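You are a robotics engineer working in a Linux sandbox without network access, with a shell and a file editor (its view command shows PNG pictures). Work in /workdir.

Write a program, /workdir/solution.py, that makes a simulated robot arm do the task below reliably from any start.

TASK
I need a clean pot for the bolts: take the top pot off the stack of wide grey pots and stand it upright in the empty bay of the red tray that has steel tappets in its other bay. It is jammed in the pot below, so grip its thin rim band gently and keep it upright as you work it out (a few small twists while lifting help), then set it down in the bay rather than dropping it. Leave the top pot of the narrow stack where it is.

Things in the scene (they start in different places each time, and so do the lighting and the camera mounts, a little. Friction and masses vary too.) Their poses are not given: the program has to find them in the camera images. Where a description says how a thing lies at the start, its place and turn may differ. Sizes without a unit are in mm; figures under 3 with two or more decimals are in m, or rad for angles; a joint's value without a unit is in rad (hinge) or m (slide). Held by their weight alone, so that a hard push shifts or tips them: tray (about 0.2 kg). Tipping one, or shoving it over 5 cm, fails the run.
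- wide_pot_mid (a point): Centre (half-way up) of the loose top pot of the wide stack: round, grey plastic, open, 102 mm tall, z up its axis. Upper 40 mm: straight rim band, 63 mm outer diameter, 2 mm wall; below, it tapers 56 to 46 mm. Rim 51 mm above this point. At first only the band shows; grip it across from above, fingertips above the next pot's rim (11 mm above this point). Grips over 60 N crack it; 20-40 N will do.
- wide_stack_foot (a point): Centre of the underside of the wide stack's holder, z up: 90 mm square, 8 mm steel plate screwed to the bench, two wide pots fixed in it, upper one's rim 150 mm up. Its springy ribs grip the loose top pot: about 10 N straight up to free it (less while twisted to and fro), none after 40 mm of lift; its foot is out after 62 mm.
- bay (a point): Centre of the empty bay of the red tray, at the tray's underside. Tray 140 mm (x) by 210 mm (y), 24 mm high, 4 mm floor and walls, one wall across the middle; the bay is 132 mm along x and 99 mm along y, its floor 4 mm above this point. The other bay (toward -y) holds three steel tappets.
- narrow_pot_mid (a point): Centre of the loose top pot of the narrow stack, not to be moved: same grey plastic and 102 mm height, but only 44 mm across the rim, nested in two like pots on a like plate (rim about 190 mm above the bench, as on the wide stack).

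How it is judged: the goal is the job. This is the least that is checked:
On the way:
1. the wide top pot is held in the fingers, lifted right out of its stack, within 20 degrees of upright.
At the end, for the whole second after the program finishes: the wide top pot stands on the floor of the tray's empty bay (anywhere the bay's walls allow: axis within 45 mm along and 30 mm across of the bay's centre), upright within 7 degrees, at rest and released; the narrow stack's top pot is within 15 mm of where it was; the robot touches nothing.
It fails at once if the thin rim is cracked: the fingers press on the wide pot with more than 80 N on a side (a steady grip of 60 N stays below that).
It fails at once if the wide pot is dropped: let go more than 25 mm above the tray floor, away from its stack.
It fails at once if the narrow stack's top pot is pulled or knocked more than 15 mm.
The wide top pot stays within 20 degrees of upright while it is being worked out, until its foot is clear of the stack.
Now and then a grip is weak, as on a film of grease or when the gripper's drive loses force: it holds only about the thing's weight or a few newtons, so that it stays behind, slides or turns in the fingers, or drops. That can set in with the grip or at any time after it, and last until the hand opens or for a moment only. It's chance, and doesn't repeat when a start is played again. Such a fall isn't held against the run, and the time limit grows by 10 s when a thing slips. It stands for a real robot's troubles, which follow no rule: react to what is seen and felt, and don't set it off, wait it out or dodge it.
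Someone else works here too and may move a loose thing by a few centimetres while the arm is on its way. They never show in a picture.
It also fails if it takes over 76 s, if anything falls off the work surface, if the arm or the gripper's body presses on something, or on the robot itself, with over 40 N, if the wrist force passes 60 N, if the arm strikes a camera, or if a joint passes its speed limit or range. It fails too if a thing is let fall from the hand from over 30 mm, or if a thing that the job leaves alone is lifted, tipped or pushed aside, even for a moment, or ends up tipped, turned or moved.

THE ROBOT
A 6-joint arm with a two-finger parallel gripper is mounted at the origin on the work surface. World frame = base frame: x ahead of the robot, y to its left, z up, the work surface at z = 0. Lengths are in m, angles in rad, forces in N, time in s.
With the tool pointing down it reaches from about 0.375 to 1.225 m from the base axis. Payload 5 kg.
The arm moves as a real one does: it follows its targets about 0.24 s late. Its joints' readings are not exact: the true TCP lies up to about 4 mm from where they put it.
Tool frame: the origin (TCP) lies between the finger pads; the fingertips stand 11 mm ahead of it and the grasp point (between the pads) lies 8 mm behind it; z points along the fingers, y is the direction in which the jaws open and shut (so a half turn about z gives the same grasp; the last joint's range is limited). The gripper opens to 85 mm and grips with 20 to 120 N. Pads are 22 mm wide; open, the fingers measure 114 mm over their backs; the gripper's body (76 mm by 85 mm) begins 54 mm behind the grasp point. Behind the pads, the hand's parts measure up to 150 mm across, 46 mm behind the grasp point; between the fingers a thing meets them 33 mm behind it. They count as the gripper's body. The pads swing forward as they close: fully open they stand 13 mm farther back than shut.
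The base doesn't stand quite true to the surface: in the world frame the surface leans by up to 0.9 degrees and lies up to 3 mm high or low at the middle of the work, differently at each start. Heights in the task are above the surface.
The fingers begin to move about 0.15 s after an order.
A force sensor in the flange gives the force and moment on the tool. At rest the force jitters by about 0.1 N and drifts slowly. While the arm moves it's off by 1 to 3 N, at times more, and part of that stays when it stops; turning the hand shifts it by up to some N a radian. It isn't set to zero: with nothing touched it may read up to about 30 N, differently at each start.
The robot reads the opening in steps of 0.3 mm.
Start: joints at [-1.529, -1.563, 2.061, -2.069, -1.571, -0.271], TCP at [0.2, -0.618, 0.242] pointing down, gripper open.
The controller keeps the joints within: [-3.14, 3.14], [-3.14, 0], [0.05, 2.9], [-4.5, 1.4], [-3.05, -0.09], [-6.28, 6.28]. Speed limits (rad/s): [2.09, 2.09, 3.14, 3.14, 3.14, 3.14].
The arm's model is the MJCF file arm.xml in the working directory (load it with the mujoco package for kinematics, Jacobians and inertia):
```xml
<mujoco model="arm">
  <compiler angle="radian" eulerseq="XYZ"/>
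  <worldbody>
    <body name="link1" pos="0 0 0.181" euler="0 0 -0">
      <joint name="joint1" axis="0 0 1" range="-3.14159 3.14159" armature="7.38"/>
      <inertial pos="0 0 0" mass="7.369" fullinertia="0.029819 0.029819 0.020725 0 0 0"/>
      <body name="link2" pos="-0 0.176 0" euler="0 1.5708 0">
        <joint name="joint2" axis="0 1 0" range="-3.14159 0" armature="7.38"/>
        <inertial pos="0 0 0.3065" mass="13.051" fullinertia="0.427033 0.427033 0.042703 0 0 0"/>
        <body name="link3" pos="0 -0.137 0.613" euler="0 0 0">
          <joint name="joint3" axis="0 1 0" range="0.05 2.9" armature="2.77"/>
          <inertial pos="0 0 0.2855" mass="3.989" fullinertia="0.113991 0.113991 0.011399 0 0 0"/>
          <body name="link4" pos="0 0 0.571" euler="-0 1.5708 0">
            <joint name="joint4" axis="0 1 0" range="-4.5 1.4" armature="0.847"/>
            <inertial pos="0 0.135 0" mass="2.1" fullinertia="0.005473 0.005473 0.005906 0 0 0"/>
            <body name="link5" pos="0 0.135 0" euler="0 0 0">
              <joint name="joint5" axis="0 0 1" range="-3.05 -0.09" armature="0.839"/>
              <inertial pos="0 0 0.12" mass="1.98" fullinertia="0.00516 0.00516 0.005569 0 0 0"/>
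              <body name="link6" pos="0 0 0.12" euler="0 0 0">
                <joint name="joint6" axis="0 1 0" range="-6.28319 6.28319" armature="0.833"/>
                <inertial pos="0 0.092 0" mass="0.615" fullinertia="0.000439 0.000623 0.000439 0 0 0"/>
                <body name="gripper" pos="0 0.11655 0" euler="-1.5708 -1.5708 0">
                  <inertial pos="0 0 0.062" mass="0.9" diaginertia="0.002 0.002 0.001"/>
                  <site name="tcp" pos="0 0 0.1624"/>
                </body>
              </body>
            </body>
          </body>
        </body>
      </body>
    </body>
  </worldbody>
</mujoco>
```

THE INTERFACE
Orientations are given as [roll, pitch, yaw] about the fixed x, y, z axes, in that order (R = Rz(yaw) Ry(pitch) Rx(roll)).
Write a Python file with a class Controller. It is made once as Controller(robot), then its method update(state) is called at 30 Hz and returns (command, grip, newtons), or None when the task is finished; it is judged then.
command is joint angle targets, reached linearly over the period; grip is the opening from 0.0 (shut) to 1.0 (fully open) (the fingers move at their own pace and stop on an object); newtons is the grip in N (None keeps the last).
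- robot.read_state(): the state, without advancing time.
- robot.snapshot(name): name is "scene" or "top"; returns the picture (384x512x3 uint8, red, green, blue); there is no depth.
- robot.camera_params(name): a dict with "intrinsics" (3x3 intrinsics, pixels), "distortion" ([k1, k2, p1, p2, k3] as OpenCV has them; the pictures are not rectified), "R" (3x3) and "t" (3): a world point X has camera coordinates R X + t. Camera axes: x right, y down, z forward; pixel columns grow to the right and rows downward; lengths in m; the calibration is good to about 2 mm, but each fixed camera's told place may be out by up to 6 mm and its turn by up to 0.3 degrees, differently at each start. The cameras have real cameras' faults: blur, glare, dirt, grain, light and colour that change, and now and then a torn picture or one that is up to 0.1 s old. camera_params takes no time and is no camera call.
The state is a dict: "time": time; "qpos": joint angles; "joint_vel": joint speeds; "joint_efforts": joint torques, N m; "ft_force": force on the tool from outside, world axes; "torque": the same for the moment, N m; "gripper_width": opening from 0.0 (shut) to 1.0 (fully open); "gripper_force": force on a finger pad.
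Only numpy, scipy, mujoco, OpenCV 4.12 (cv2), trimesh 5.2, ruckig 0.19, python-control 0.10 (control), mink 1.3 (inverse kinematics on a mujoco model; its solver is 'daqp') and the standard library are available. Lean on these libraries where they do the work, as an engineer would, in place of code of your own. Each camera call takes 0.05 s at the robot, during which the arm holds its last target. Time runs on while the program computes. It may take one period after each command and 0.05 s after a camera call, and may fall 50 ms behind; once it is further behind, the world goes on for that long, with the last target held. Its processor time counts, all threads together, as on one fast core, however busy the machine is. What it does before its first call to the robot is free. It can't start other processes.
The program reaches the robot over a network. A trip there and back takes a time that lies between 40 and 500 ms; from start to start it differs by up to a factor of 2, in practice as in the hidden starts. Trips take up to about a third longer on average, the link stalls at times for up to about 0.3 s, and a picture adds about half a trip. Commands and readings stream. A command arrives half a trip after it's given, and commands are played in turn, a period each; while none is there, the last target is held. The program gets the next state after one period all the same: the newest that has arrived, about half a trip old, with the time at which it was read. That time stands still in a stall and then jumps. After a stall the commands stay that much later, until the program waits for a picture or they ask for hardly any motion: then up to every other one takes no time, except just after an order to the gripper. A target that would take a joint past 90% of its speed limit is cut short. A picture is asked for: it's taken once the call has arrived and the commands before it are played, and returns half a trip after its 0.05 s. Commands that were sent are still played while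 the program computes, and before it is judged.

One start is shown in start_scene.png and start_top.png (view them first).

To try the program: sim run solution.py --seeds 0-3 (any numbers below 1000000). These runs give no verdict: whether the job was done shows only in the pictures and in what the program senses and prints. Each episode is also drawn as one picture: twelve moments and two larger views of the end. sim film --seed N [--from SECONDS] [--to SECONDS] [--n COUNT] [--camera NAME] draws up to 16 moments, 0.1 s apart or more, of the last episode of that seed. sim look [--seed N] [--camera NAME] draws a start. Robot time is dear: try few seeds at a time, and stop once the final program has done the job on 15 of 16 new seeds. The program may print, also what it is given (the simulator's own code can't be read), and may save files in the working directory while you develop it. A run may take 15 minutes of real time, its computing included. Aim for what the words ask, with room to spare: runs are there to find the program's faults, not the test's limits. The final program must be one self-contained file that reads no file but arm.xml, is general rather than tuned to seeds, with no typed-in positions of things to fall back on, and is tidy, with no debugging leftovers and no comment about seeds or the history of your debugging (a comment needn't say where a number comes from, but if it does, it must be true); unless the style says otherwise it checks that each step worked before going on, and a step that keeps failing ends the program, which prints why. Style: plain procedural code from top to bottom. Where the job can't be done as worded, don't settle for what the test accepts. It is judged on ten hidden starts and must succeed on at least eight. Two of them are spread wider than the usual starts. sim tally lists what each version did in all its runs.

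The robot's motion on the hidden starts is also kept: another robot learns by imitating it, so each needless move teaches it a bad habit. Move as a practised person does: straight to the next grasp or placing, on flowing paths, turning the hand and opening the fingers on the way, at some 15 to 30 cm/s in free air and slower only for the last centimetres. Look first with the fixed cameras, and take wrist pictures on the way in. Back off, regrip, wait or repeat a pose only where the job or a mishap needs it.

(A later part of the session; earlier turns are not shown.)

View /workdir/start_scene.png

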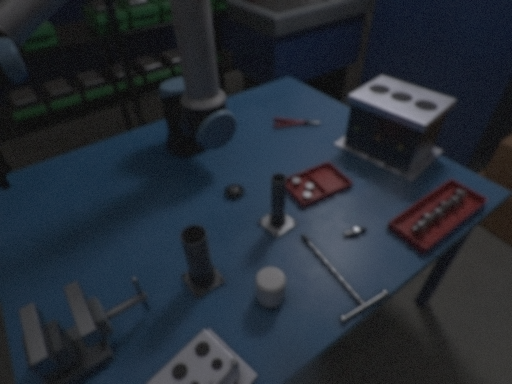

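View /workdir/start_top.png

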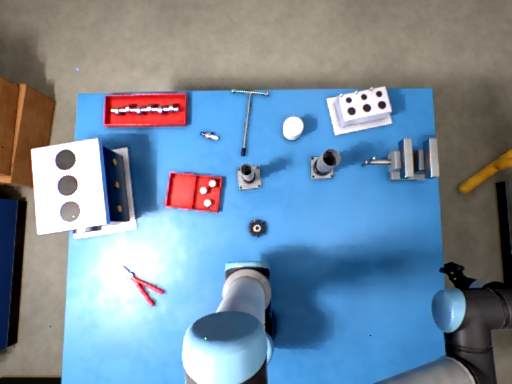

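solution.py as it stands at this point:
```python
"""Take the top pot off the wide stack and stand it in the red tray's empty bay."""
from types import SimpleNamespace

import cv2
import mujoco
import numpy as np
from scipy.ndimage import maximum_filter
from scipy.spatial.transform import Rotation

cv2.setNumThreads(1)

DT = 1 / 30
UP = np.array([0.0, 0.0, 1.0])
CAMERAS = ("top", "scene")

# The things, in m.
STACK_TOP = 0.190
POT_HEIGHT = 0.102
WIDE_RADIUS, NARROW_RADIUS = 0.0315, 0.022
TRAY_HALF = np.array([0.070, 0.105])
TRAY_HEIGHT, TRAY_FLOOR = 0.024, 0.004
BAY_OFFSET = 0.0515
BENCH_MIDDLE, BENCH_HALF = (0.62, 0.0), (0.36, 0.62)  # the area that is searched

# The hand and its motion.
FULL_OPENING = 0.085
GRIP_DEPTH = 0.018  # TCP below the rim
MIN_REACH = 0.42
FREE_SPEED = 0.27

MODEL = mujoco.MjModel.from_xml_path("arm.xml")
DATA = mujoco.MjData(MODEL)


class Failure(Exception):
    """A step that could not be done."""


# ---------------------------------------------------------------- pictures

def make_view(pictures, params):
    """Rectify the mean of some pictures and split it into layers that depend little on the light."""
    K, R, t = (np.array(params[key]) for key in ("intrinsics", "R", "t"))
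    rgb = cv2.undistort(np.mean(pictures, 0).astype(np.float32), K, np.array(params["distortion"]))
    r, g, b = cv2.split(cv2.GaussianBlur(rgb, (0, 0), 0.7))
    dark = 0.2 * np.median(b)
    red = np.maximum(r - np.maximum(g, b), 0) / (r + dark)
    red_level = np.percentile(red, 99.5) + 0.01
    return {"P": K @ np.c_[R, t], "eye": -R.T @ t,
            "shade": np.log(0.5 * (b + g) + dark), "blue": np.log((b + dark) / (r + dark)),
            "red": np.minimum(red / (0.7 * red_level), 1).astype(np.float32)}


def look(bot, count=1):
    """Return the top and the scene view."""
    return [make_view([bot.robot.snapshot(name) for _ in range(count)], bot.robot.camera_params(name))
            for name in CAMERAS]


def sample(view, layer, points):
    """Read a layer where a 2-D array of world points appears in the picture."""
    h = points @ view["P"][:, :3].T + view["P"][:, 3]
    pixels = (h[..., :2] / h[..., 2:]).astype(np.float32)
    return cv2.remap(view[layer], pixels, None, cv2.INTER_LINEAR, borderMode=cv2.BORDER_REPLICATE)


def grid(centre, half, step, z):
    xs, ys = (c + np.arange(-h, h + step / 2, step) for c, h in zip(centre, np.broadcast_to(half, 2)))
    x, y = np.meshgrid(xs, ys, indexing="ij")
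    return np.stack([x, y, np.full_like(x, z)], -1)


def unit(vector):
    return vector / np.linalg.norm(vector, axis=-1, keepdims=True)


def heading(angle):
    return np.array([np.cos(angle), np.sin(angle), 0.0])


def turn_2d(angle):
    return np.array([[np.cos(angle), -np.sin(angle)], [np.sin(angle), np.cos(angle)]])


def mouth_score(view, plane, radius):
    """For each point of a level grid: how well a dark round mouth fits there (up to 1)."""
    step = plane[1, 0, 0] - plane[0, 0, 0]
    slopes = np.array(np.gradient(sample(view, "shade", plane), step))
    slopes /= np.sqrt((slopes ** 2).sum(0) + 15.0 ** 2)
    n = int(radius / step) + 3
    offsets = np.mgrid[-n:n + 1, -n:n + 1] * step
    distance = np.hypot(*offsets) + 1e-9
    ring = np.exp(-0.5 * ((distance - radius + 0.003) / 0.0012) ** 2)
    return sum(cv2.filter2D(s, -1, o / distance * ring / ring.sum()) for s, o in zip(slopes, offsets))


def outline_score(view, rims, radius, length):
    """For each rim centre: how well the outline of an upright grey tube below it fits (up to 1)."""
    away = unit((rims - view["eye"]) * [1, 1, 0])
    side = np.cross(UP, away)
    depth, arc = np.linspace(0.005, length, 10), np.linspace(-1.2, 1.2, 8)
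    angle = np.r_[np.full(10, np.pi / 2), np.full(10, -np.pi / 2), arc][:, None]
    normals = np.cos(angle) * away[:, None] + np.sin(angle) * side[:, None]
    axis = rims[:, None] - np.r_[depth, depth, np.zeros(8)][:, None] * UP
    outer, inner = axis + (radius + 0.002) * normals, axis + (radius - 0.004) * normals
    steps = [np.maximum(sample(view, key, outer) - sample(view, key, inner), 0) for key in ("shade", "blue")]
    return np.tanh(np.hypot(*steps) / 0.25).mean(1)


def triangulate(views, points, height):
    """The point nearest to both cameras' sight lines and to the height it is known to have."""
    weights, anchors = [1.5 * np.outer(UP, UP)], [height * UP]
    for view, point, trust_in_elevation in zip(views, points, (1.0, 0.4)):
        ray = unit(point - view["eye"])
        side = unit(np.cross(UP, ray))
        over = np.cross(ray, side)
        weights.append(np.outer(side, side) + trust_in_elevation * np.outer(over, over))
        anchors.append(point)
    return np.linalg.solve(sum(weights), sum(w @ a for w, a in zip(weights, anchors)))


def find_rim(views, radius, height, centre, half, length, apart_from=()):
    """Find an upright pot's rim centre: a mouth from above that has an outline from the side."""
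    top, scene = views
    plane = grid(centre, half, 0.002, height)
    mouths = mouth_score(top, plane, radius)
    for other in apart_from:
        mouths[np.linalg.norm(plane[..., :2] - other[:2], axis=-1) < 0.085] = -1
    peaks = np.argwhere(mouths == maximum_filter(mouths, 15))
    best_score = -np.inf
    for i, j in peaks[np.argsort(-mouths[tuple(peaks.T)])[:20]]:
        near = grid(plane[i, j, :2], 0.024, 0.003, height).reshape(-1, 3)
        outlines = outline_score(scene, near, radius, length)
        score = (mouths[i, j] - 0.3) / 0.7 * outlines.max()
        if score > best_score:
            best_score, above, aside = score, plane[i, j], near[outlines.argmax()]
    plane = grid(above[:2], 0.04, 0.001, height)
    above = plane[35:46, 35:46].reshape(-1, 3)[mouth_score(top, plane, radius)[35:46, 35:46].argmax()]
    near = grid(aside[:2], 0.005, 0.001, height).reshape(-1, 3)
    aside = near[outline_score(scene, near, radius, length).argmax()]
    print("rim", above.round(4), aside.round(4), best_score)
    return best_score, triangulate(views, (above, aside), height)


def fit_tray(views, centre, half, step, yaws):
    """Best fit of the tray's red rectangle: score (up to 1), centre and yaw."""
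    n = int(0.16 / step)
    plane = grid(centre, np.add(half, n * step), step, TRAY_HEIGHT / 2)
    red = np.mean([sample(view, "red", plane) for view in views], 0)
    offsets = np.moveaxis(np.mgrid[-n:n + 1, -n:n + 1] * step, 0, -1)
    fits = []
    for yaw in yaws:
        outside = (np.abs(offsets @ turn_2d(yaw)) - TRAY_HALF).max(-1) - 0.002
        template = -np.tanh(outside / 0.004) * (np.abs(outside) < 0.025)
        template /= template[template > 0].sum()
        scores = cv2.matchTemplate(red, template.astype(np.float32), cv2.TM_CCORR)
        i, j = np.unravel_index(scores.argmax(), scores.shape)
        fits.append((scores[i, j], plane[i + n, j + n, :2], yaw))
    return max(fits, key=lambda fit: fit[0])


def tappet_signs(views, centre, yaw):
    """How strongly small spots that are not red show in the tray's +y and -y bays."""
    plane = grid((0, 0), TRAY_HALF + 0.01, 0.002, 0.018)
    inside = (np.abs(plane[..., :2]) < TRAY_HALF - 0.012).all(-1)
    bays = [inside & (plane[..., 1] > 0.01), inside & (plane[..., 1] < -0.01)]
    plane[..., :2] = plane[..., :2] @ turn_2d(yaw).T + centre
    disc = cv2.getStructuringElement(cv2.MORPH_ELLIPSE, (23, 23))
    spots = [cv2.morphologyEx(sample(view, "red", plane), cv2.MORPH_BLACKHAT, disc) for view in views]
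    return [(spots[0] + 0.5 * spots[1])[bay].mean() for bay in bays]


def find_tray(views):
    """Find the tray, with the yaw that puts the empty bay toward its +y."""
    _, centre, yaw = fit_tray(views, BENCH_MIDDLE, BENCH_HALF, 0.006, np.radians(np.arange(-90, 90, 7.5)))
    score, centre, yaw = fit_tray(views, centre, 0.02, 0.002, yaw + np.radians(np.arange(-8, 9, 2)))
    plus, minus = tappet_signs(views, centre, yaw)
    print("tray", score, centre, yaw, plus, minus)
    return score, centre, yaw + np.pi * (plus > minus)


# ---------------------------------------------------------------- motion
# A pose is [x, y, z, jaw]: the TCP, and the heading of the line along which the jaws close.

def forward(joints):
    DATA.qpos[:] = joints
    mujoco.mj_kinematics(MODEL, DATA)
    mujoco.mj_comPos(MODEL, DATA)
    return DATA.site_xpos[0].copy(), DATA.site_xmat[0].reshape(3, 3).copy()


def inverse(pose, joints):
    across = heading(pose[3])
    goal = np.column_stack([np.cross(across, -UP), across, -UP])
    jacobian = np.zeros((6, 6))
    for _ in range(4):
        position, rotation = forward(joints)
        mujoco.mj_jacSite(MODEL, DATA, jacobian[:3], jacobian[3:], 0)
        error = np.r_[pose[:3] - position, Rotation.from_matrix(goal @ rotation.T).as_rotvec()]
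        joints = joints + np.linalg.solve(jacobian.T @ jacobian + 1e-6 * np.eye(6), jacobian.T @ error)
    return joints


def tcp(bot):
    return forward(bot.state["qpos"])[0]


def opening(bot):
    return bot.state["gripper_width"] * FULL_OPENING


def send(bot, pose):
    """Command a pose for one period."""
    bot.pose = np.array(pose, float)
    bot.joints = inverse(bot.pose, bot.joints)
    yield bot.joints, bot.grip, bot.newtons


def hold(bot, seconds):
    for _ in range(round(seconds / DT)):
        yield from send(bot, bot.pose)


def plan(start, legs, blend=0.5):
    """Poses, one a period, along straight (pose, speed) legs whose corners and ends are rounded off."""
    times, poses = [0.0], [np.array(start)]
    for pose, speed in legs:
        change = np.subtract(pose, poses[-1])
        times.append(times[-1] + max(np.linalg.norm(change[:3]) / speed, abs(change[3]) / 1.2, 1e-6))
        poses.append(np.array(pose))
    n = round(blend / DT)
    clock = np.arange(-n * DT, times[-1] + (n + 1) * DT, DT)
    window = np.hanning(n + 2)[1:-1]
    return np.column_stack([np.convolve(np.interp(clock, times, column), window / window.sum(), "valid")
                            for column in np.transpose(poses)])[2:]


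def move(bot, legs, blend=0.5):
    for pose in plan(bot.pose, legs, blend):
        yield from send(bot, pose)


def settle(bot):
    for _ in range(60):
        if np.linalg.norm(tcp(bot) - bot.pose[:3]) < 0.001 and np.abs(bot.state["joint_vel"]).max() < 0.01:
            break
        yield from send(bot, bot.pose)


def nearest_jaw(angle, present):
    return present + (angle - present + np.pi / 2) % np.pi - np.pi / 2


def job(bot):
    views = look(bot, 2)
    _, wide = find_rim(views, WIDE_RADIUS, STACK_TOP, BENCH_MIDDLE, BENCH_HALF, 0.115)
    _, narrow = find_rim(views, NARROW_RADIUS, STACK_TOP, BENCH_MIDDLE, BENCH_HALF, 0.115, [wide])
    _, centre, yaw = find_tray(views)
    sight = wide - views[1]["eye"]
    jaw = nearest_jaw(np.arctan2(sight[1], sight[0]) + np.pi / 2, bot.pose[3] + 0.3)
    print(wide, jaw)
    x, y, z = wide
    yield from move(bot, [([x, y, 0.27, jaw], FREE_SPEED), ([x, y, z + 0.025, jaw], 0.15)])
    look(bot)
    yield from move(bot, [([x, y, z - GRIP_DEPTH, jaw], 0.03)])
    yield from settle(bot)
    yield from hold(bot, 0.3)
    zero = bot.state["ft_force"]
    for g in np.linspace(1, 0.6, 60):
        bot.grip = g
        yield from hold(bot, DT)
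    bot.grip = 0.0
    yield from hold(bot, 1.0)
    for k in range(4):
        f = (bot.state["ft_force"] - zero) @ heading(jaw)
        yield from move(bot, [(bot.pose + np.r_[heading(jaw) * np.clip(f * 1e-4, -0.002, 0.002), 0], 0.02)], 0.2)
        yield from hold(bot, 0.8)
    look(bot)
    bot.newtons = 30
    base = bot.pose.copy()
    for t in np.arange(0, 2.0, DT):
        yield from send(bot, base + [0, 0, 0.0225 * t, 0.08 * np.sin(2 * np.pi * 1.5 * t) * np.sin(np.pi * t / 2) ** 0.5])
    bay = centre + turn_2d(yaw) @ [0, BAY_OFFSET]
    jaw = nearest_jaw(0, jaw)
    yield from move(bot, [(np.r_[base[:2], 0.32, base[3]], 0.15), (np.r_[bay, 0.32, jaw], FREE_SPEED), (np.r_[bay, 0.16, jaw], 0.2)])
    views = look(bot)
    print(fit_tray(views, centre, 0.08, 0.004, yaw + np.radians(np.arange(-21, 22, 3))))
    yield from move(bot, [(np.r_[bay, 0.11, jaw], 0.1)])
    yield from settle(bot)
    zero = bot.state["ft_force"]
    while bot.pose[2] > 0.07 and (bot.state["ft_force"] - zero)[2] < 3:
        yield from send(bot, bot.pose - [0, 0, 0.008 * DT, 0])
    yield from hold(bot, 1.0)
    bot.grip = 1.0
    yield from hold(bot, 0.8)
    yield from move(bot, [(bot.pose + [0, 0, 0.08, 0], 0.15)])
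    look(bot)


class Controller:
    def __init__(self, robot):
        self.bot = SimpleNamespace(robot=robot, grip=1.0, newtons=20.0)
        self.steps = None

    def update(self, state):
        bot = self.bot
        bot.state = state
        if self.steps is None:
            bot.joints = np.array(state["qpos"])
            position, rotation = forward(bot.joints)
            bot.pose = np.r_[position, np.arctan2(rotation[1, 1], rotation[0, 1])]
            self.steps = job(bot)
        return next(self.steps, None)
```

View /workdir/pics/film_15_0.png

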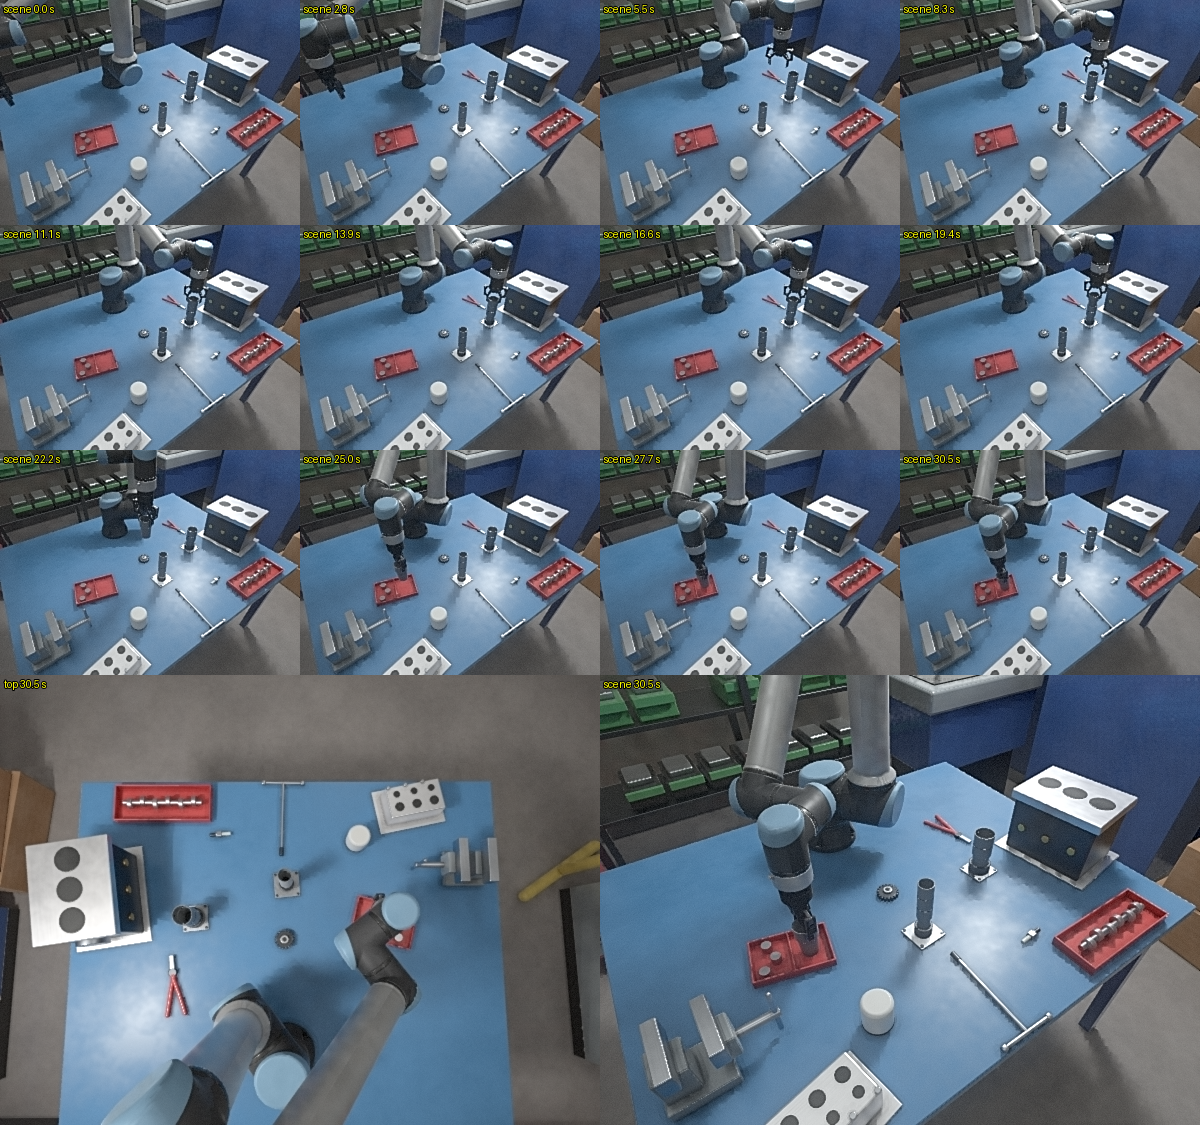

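```bash
cd /workdir; cat > dev/v4.py <<'E'
import sys,pickle,numpy as np,cv2
sys.path.insert(0,'.')
import solution as S
rows=[]
for f in sys.argv[1:]:
    L=pickle.load(open(f,'rb'));row=[]
    P=[p for p in L['pics'][4:]]
    for n,t,im,q,k in [P[1],P[3],P[5],P[4],P[0]]:
        v=S.make_view([im],L[n+'_p']); pos=L['rows'][k-1][1][:3]
        h=v['P']@np.r_[pos+[0,0,0.03],1];m=(h[:2]/h[2]).astype(int)
        im=np.pad(im,((100,100),(100,100),(0,0)))[m[1]+10:m[1]+180,m[0]+50:m[0]+150].astype('f4')
        row.append(cv2.resize(np.clip(im*110/im.mean(),0,255).astype('u1'),None,fx=3.6,fy=3.6,interpolation=cv2.INTER_CUBIC))
    rows.append(np.hstack(row))
cv2.imwrite('pics/a.png',np.vstack(rows)[:,:,::-1])
E
python dev/v4.py logs/*.pkl
```

View /workdir/pics/a.png

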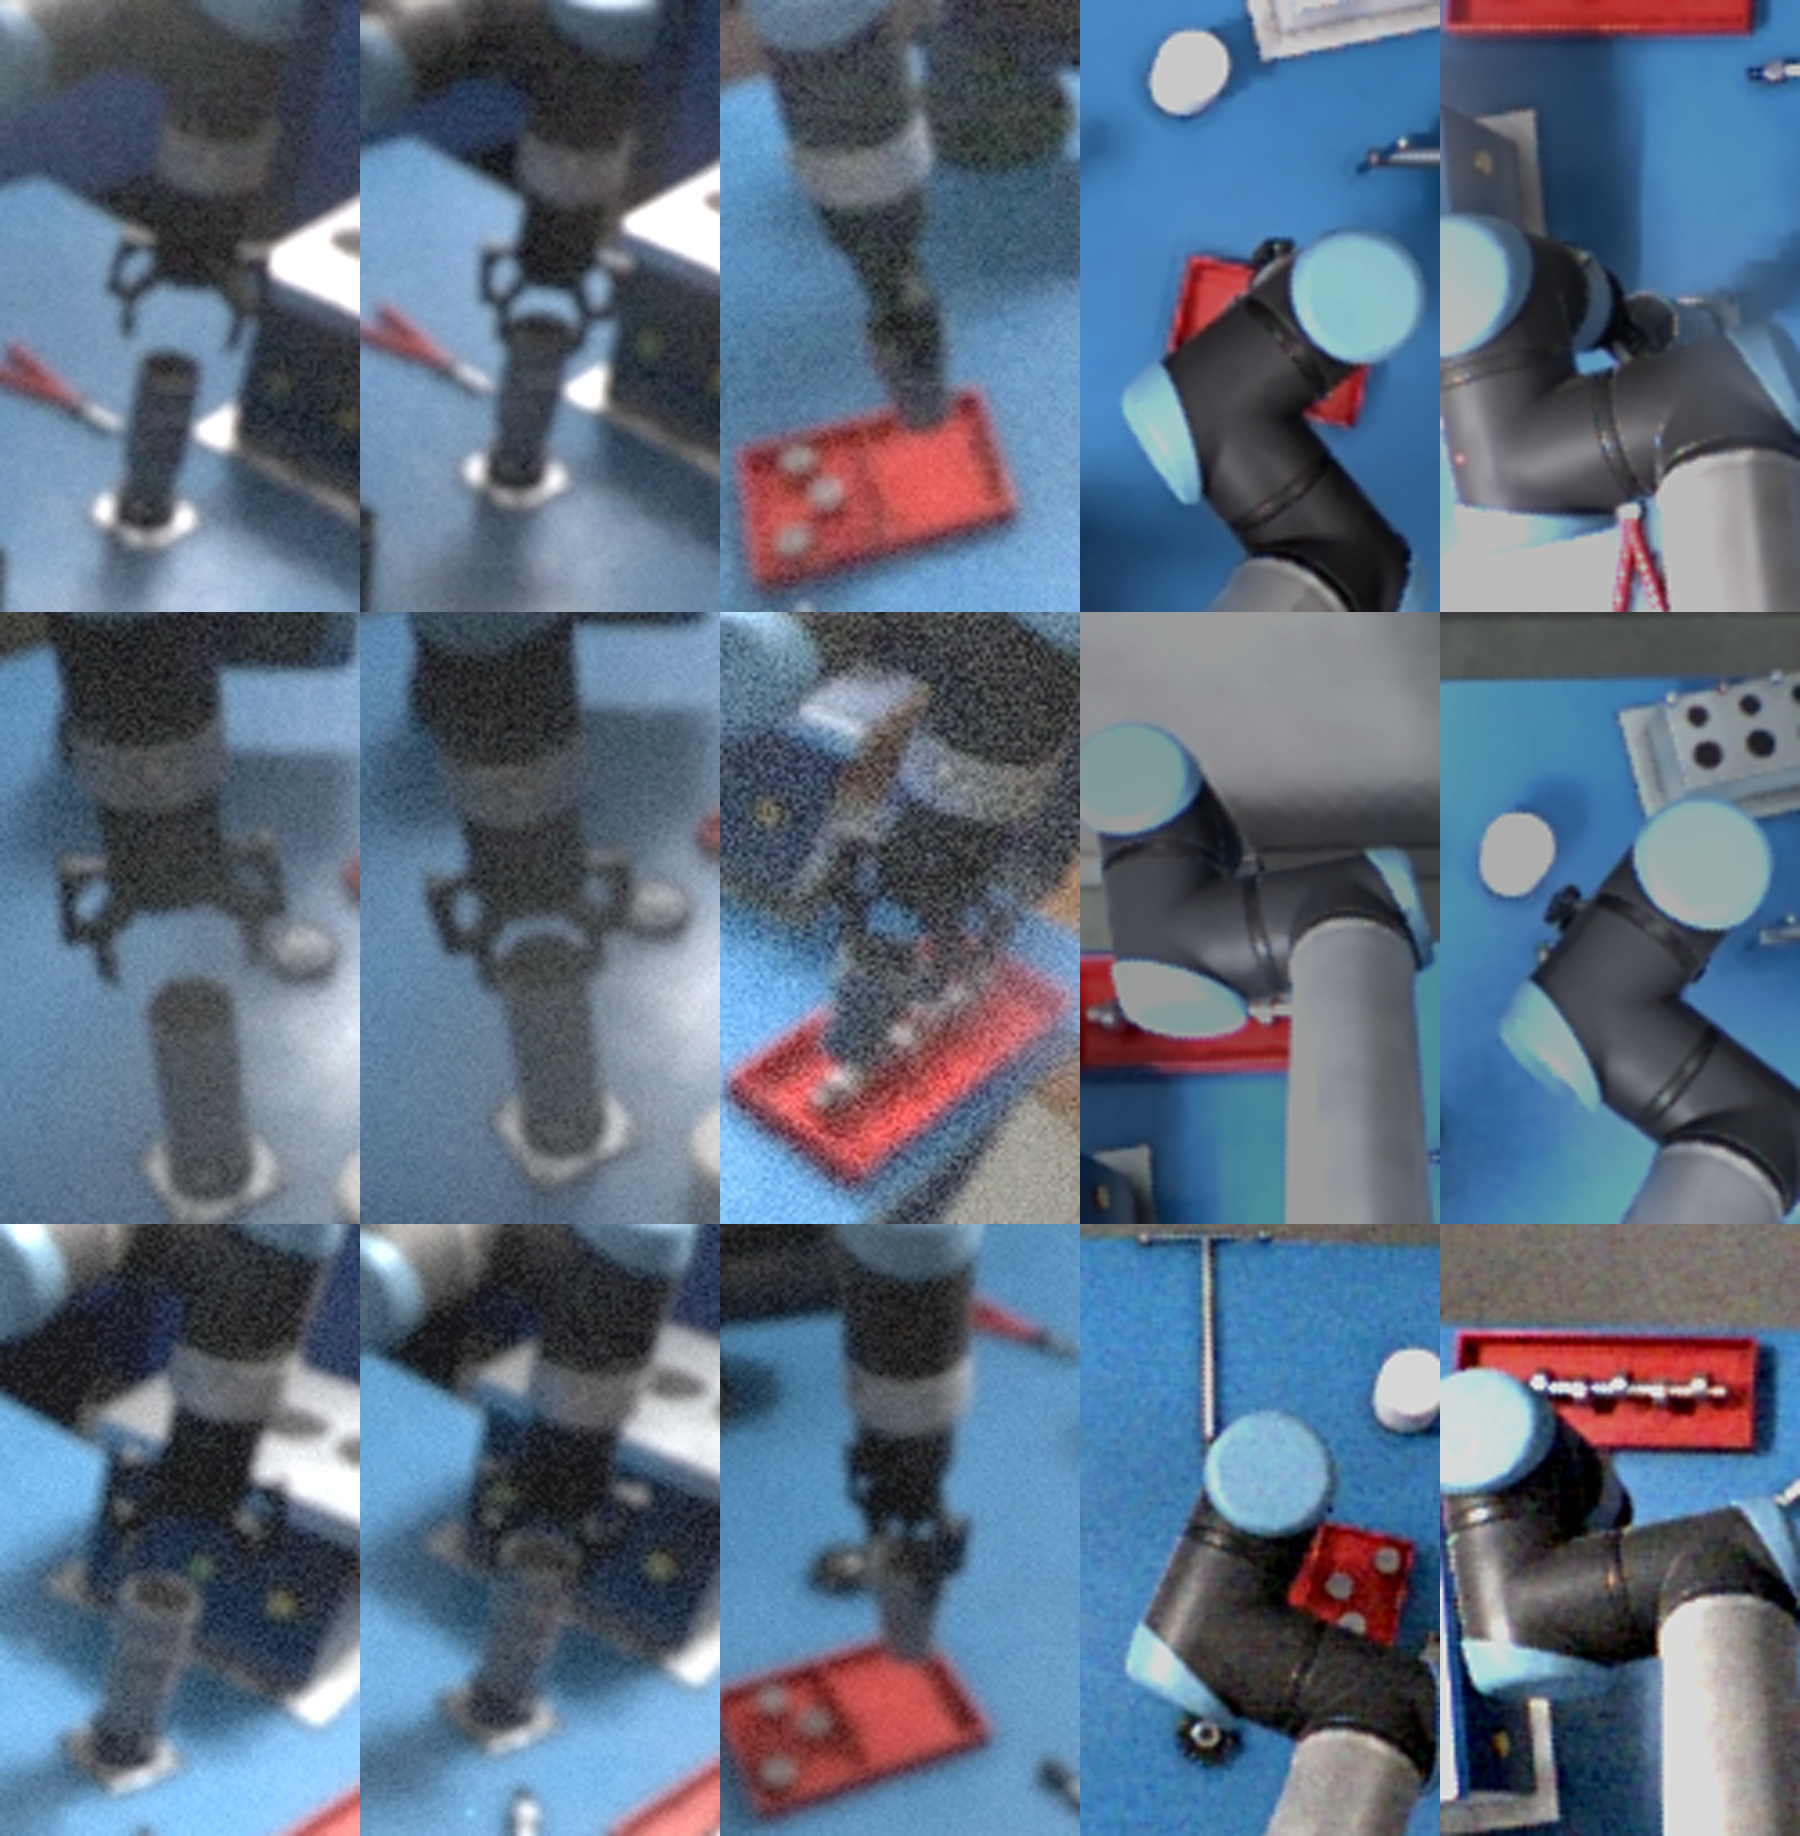

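```bash
cd /workdir; python - <<'E'
s=open('solution.py').read()
s=s.replace('red / (0.7 * red_level)','red / (0.4 * red_level)')
a=s.index('    yield from move(bot, [([x, y, 0.27');b=s.index('class Controller')
s=s[:a]+'''    yield from move(bot, [([x, y, 0.26, jaw], FREE_SPEED), ([x, y, z + 0.02, jaw], 0.15), ([x, y, z - GRIP_DEPTH, jaw], 0.05)])
    look(bot)
    yield from settle(bot)
    zero = bot.state["ft_force"]
    across = heading(jaw)
    aim = first = bot.pose[:3] @ across
    for k in range(75):
        bot.grip = max(0.65, bot.grip - 0.015)
        f = (bot.state["ft_force"] - zero) @ across
        if abs(f) > 3:
            aim = tcp(bot) @ across + np.sign(f) * max(opening(bot) - 0.0622, 0) / 2 + f / 20e3
        yield from send(bot, bot.pose + np.r_[across * np.clip(aim - bot.pose[:3] @ across, -0.0006, 0.0006), 0])
    print("offset", aim - first)
    base = bot.pose.copy()
    for t in np.arange(0, 2.0, DT):
        yield from send(bot, base + [0, 0, 0.0225 * t, 0.13 * np.sin(2 * np.pi * 1.25 * t) * np.sin(np.pi * t / 2) ** 0.5])
    bay = centre + turn_2d(yaw) @ [0, BAY_OFFSET]
    jaw = nearest_jaw(0, jaw)
    yield from move(bot, [(np.r_[base[:2], 0.32, base[3]], 0.15), (np.r_[bay, 0.32, jaw], FREE_SPEED), (np.r_[bay, 0.16, jaw], 0.2)])
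    views = look(bot)
    print(fit_tray(views[1:], centre, 0.08, 0.004, yaw + np.radians(np.arange(-21, 22, 3))))
    yield from move(bot, [(np.r_[bay, 0.102, jaw], 0.1)])
    yield from settle(bot)
    w = opening(bot)
    for d in (-0.001, 0, 0.0003, 0.0006, 0.0009):
        bot.grip = (w + d) / FULL_OPENING
        yield from hold(bot, 0.9)
        print(d, opening(bot), bot.state["gripper_force"])
        if bot.state["gripper_force"] < 7:
            break
    zero = bot.state["ft_force"]
    v = 0.012 if bot.state["gripper_force"] < 10 else 0.003
    while bot.pose[2] > 0.07 and (bot.state["ft_force"] - zero)[2] < 2.5:
        yield from send(bot, bot.pose - [0, 0, v * DT, 0])
    bot.grip = 0.95
    yield from hold(bot, 0.8)
    yield from move(bot, [(bot.pose + [0, 0, 0.08, 0], 0.15)])
    look(bot)


'''+s[b:]
open('solution.py','w').write(s)
E
mkdir -p old; mv logs/* old; cat solution.py dev/tail.py > dev/run.py; sim run dev/run.py --seeds 3-6
```

```text
seed 3: ran (25.26 s, 0.18 s of it while the program computed)
  peaks (forces smoothed over 0.04 s; joint_speed as a share of its limit): {'wrist_N': 21.77, 'joint_speed': 0.32}
  printed:
    /workdir/logs/217666_8099.pkl
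    rim [ 0.549 -0.401  0.19 ] [ 0.558 -0.4    0.19 ] 0.6208378
    rim [ 0.579 -0.048  0.19 ] [ 0.589 -0.052  0.19 ] 0.69917136
    tray 0.8588711 [0.492 0.332] 0.06981317007977318 0.0 0.14543721
    [ 0.55071964 -0.40018304  0.18920342] -1.721426624650014
    offset -0.0010815612631372984
    (np.float32(0.815925), array([0.492, 0.336]), np.float64(0.06981317007977318))
    -0.001 0.06162201405152225 27.160767929744907
    0 0.06162201405152225 24.787509966117796
    0.0003 0.06190468384074942 13.900862734628845
    0.0006 0.062187353629976586 4.318149033933878
seed 4: ran (24.77 s, 0.17 s of it while the program computed)
  peaks (forces smoothed over 0.04 s; joint_speed as a share of its limit): {'wrist_N': 21.42, 'joint_speed': 0.44}
  printed:
    /workdir/logs/217666_8100.pkl
    rim [ 0.535 -0.352  0.19 ] [ 0.532 -0.357  0.19 ] 0.86361945
    rim [0.484 0.293 0.19 ] [0.48  0.288 0.19 ] 0.6304309
    tray 0.77931136 [0.488 0.018] 0.1658062789394613 0.0 0.1549636
    [ 0.53428395 -0.35472571  0.18986647] -1.7366431559809032
    offset -0.0009086495919846116
    (np.float32(0.89884096), array([0.48 , 0.018]), np.float64(0.1658062789394613))
    -0.001 0.06190468384074942 27.2037247242406
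    0 0.06190468384074942 20.34336396245635
    0.0003 0.062187353629976586 10.190964427702056
    0.0006 0.062470023419203755 2.514201595913619
seed 5: ran (25.67 s, 0.19 s of it while the program computed)
  peaks (forces smoothed over 0.04 s; joint_speed as a share of its limit): {'wrist_N': 22.17, 'joint_speed': 0.29}
  printed:
    /workdir/logs/217666_8102.pkl
    rim [0.587 0.127 0.19 ] [0.593 0.117 0.19 ] 0.58079505
    rim [0.44  0.232 0.19 ] [0.439 0.226 0.19 ] 0.6781623
    tray 0.91672975 [ 0.47  -0.232] -0.09599310885968812 0.0 0.1503414
    [0.58715954 0.12535138 0.18903259] -2.419672823272988
    offset -0.0018158234465394107
    (np.float32(0.8787152), array([ 0.47 , -0.232]), np.float64(-0.148352986419518))
    -0.001 0.06190468384074942 26.718661654628022
    0 0.06190468384074942 18.440657928586006
    0.0003 0.062187353629976586 8.730672255624086
    0.0006 0.062470023419203755 1.653409410500899
seed 6: ran (27.35 s, 0.18 s of it while the program computed)
  peaks (forces smoothed over 0.04 s; joint_speed as a share of its limit): {'wrist_N': 16.47, 'joint_speed': 0.3}
  printed:
    /workdir/logs/217666_8104.pkl
    rim [0.528 0.069 0.19 ] [0.534 0.067 0.19 ] 0.65974057
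    rim [0.561 0.326 0.19 ] [0.556 0.336 0.19 ] 0.36393505
    tray 0.891808 [ 0.46  -0.338] -0.06981317007977318 0.0 0.2012889
    [0.5293891  0.06955668 0.18932053] -2.3074741220460546
    offset -0.0005048089234040432
    (np.float32(0.8287512), array([ 0.46 , -0.334]), np.float64(-0.12217304763960307))
    -0.001 0.06190468384074942 27.497105362053844
    0 0.06190468384074942 20.25654581397248
    0.0003 0.062187353629976586 10.286182533941428
    0.0006 0.062470023419203755 2.741318564512767
seed 3 drawn, picture: /workdir/pics/film_19_3.png
seed 4 drawn, picture: /workdir/pics/film_19_4.png
seed 5 drawn, picture: /workdir/pics/film_19_5.png
seed 6 drawn, picture: /workdir/pics/film_19_6.png
4 run
```

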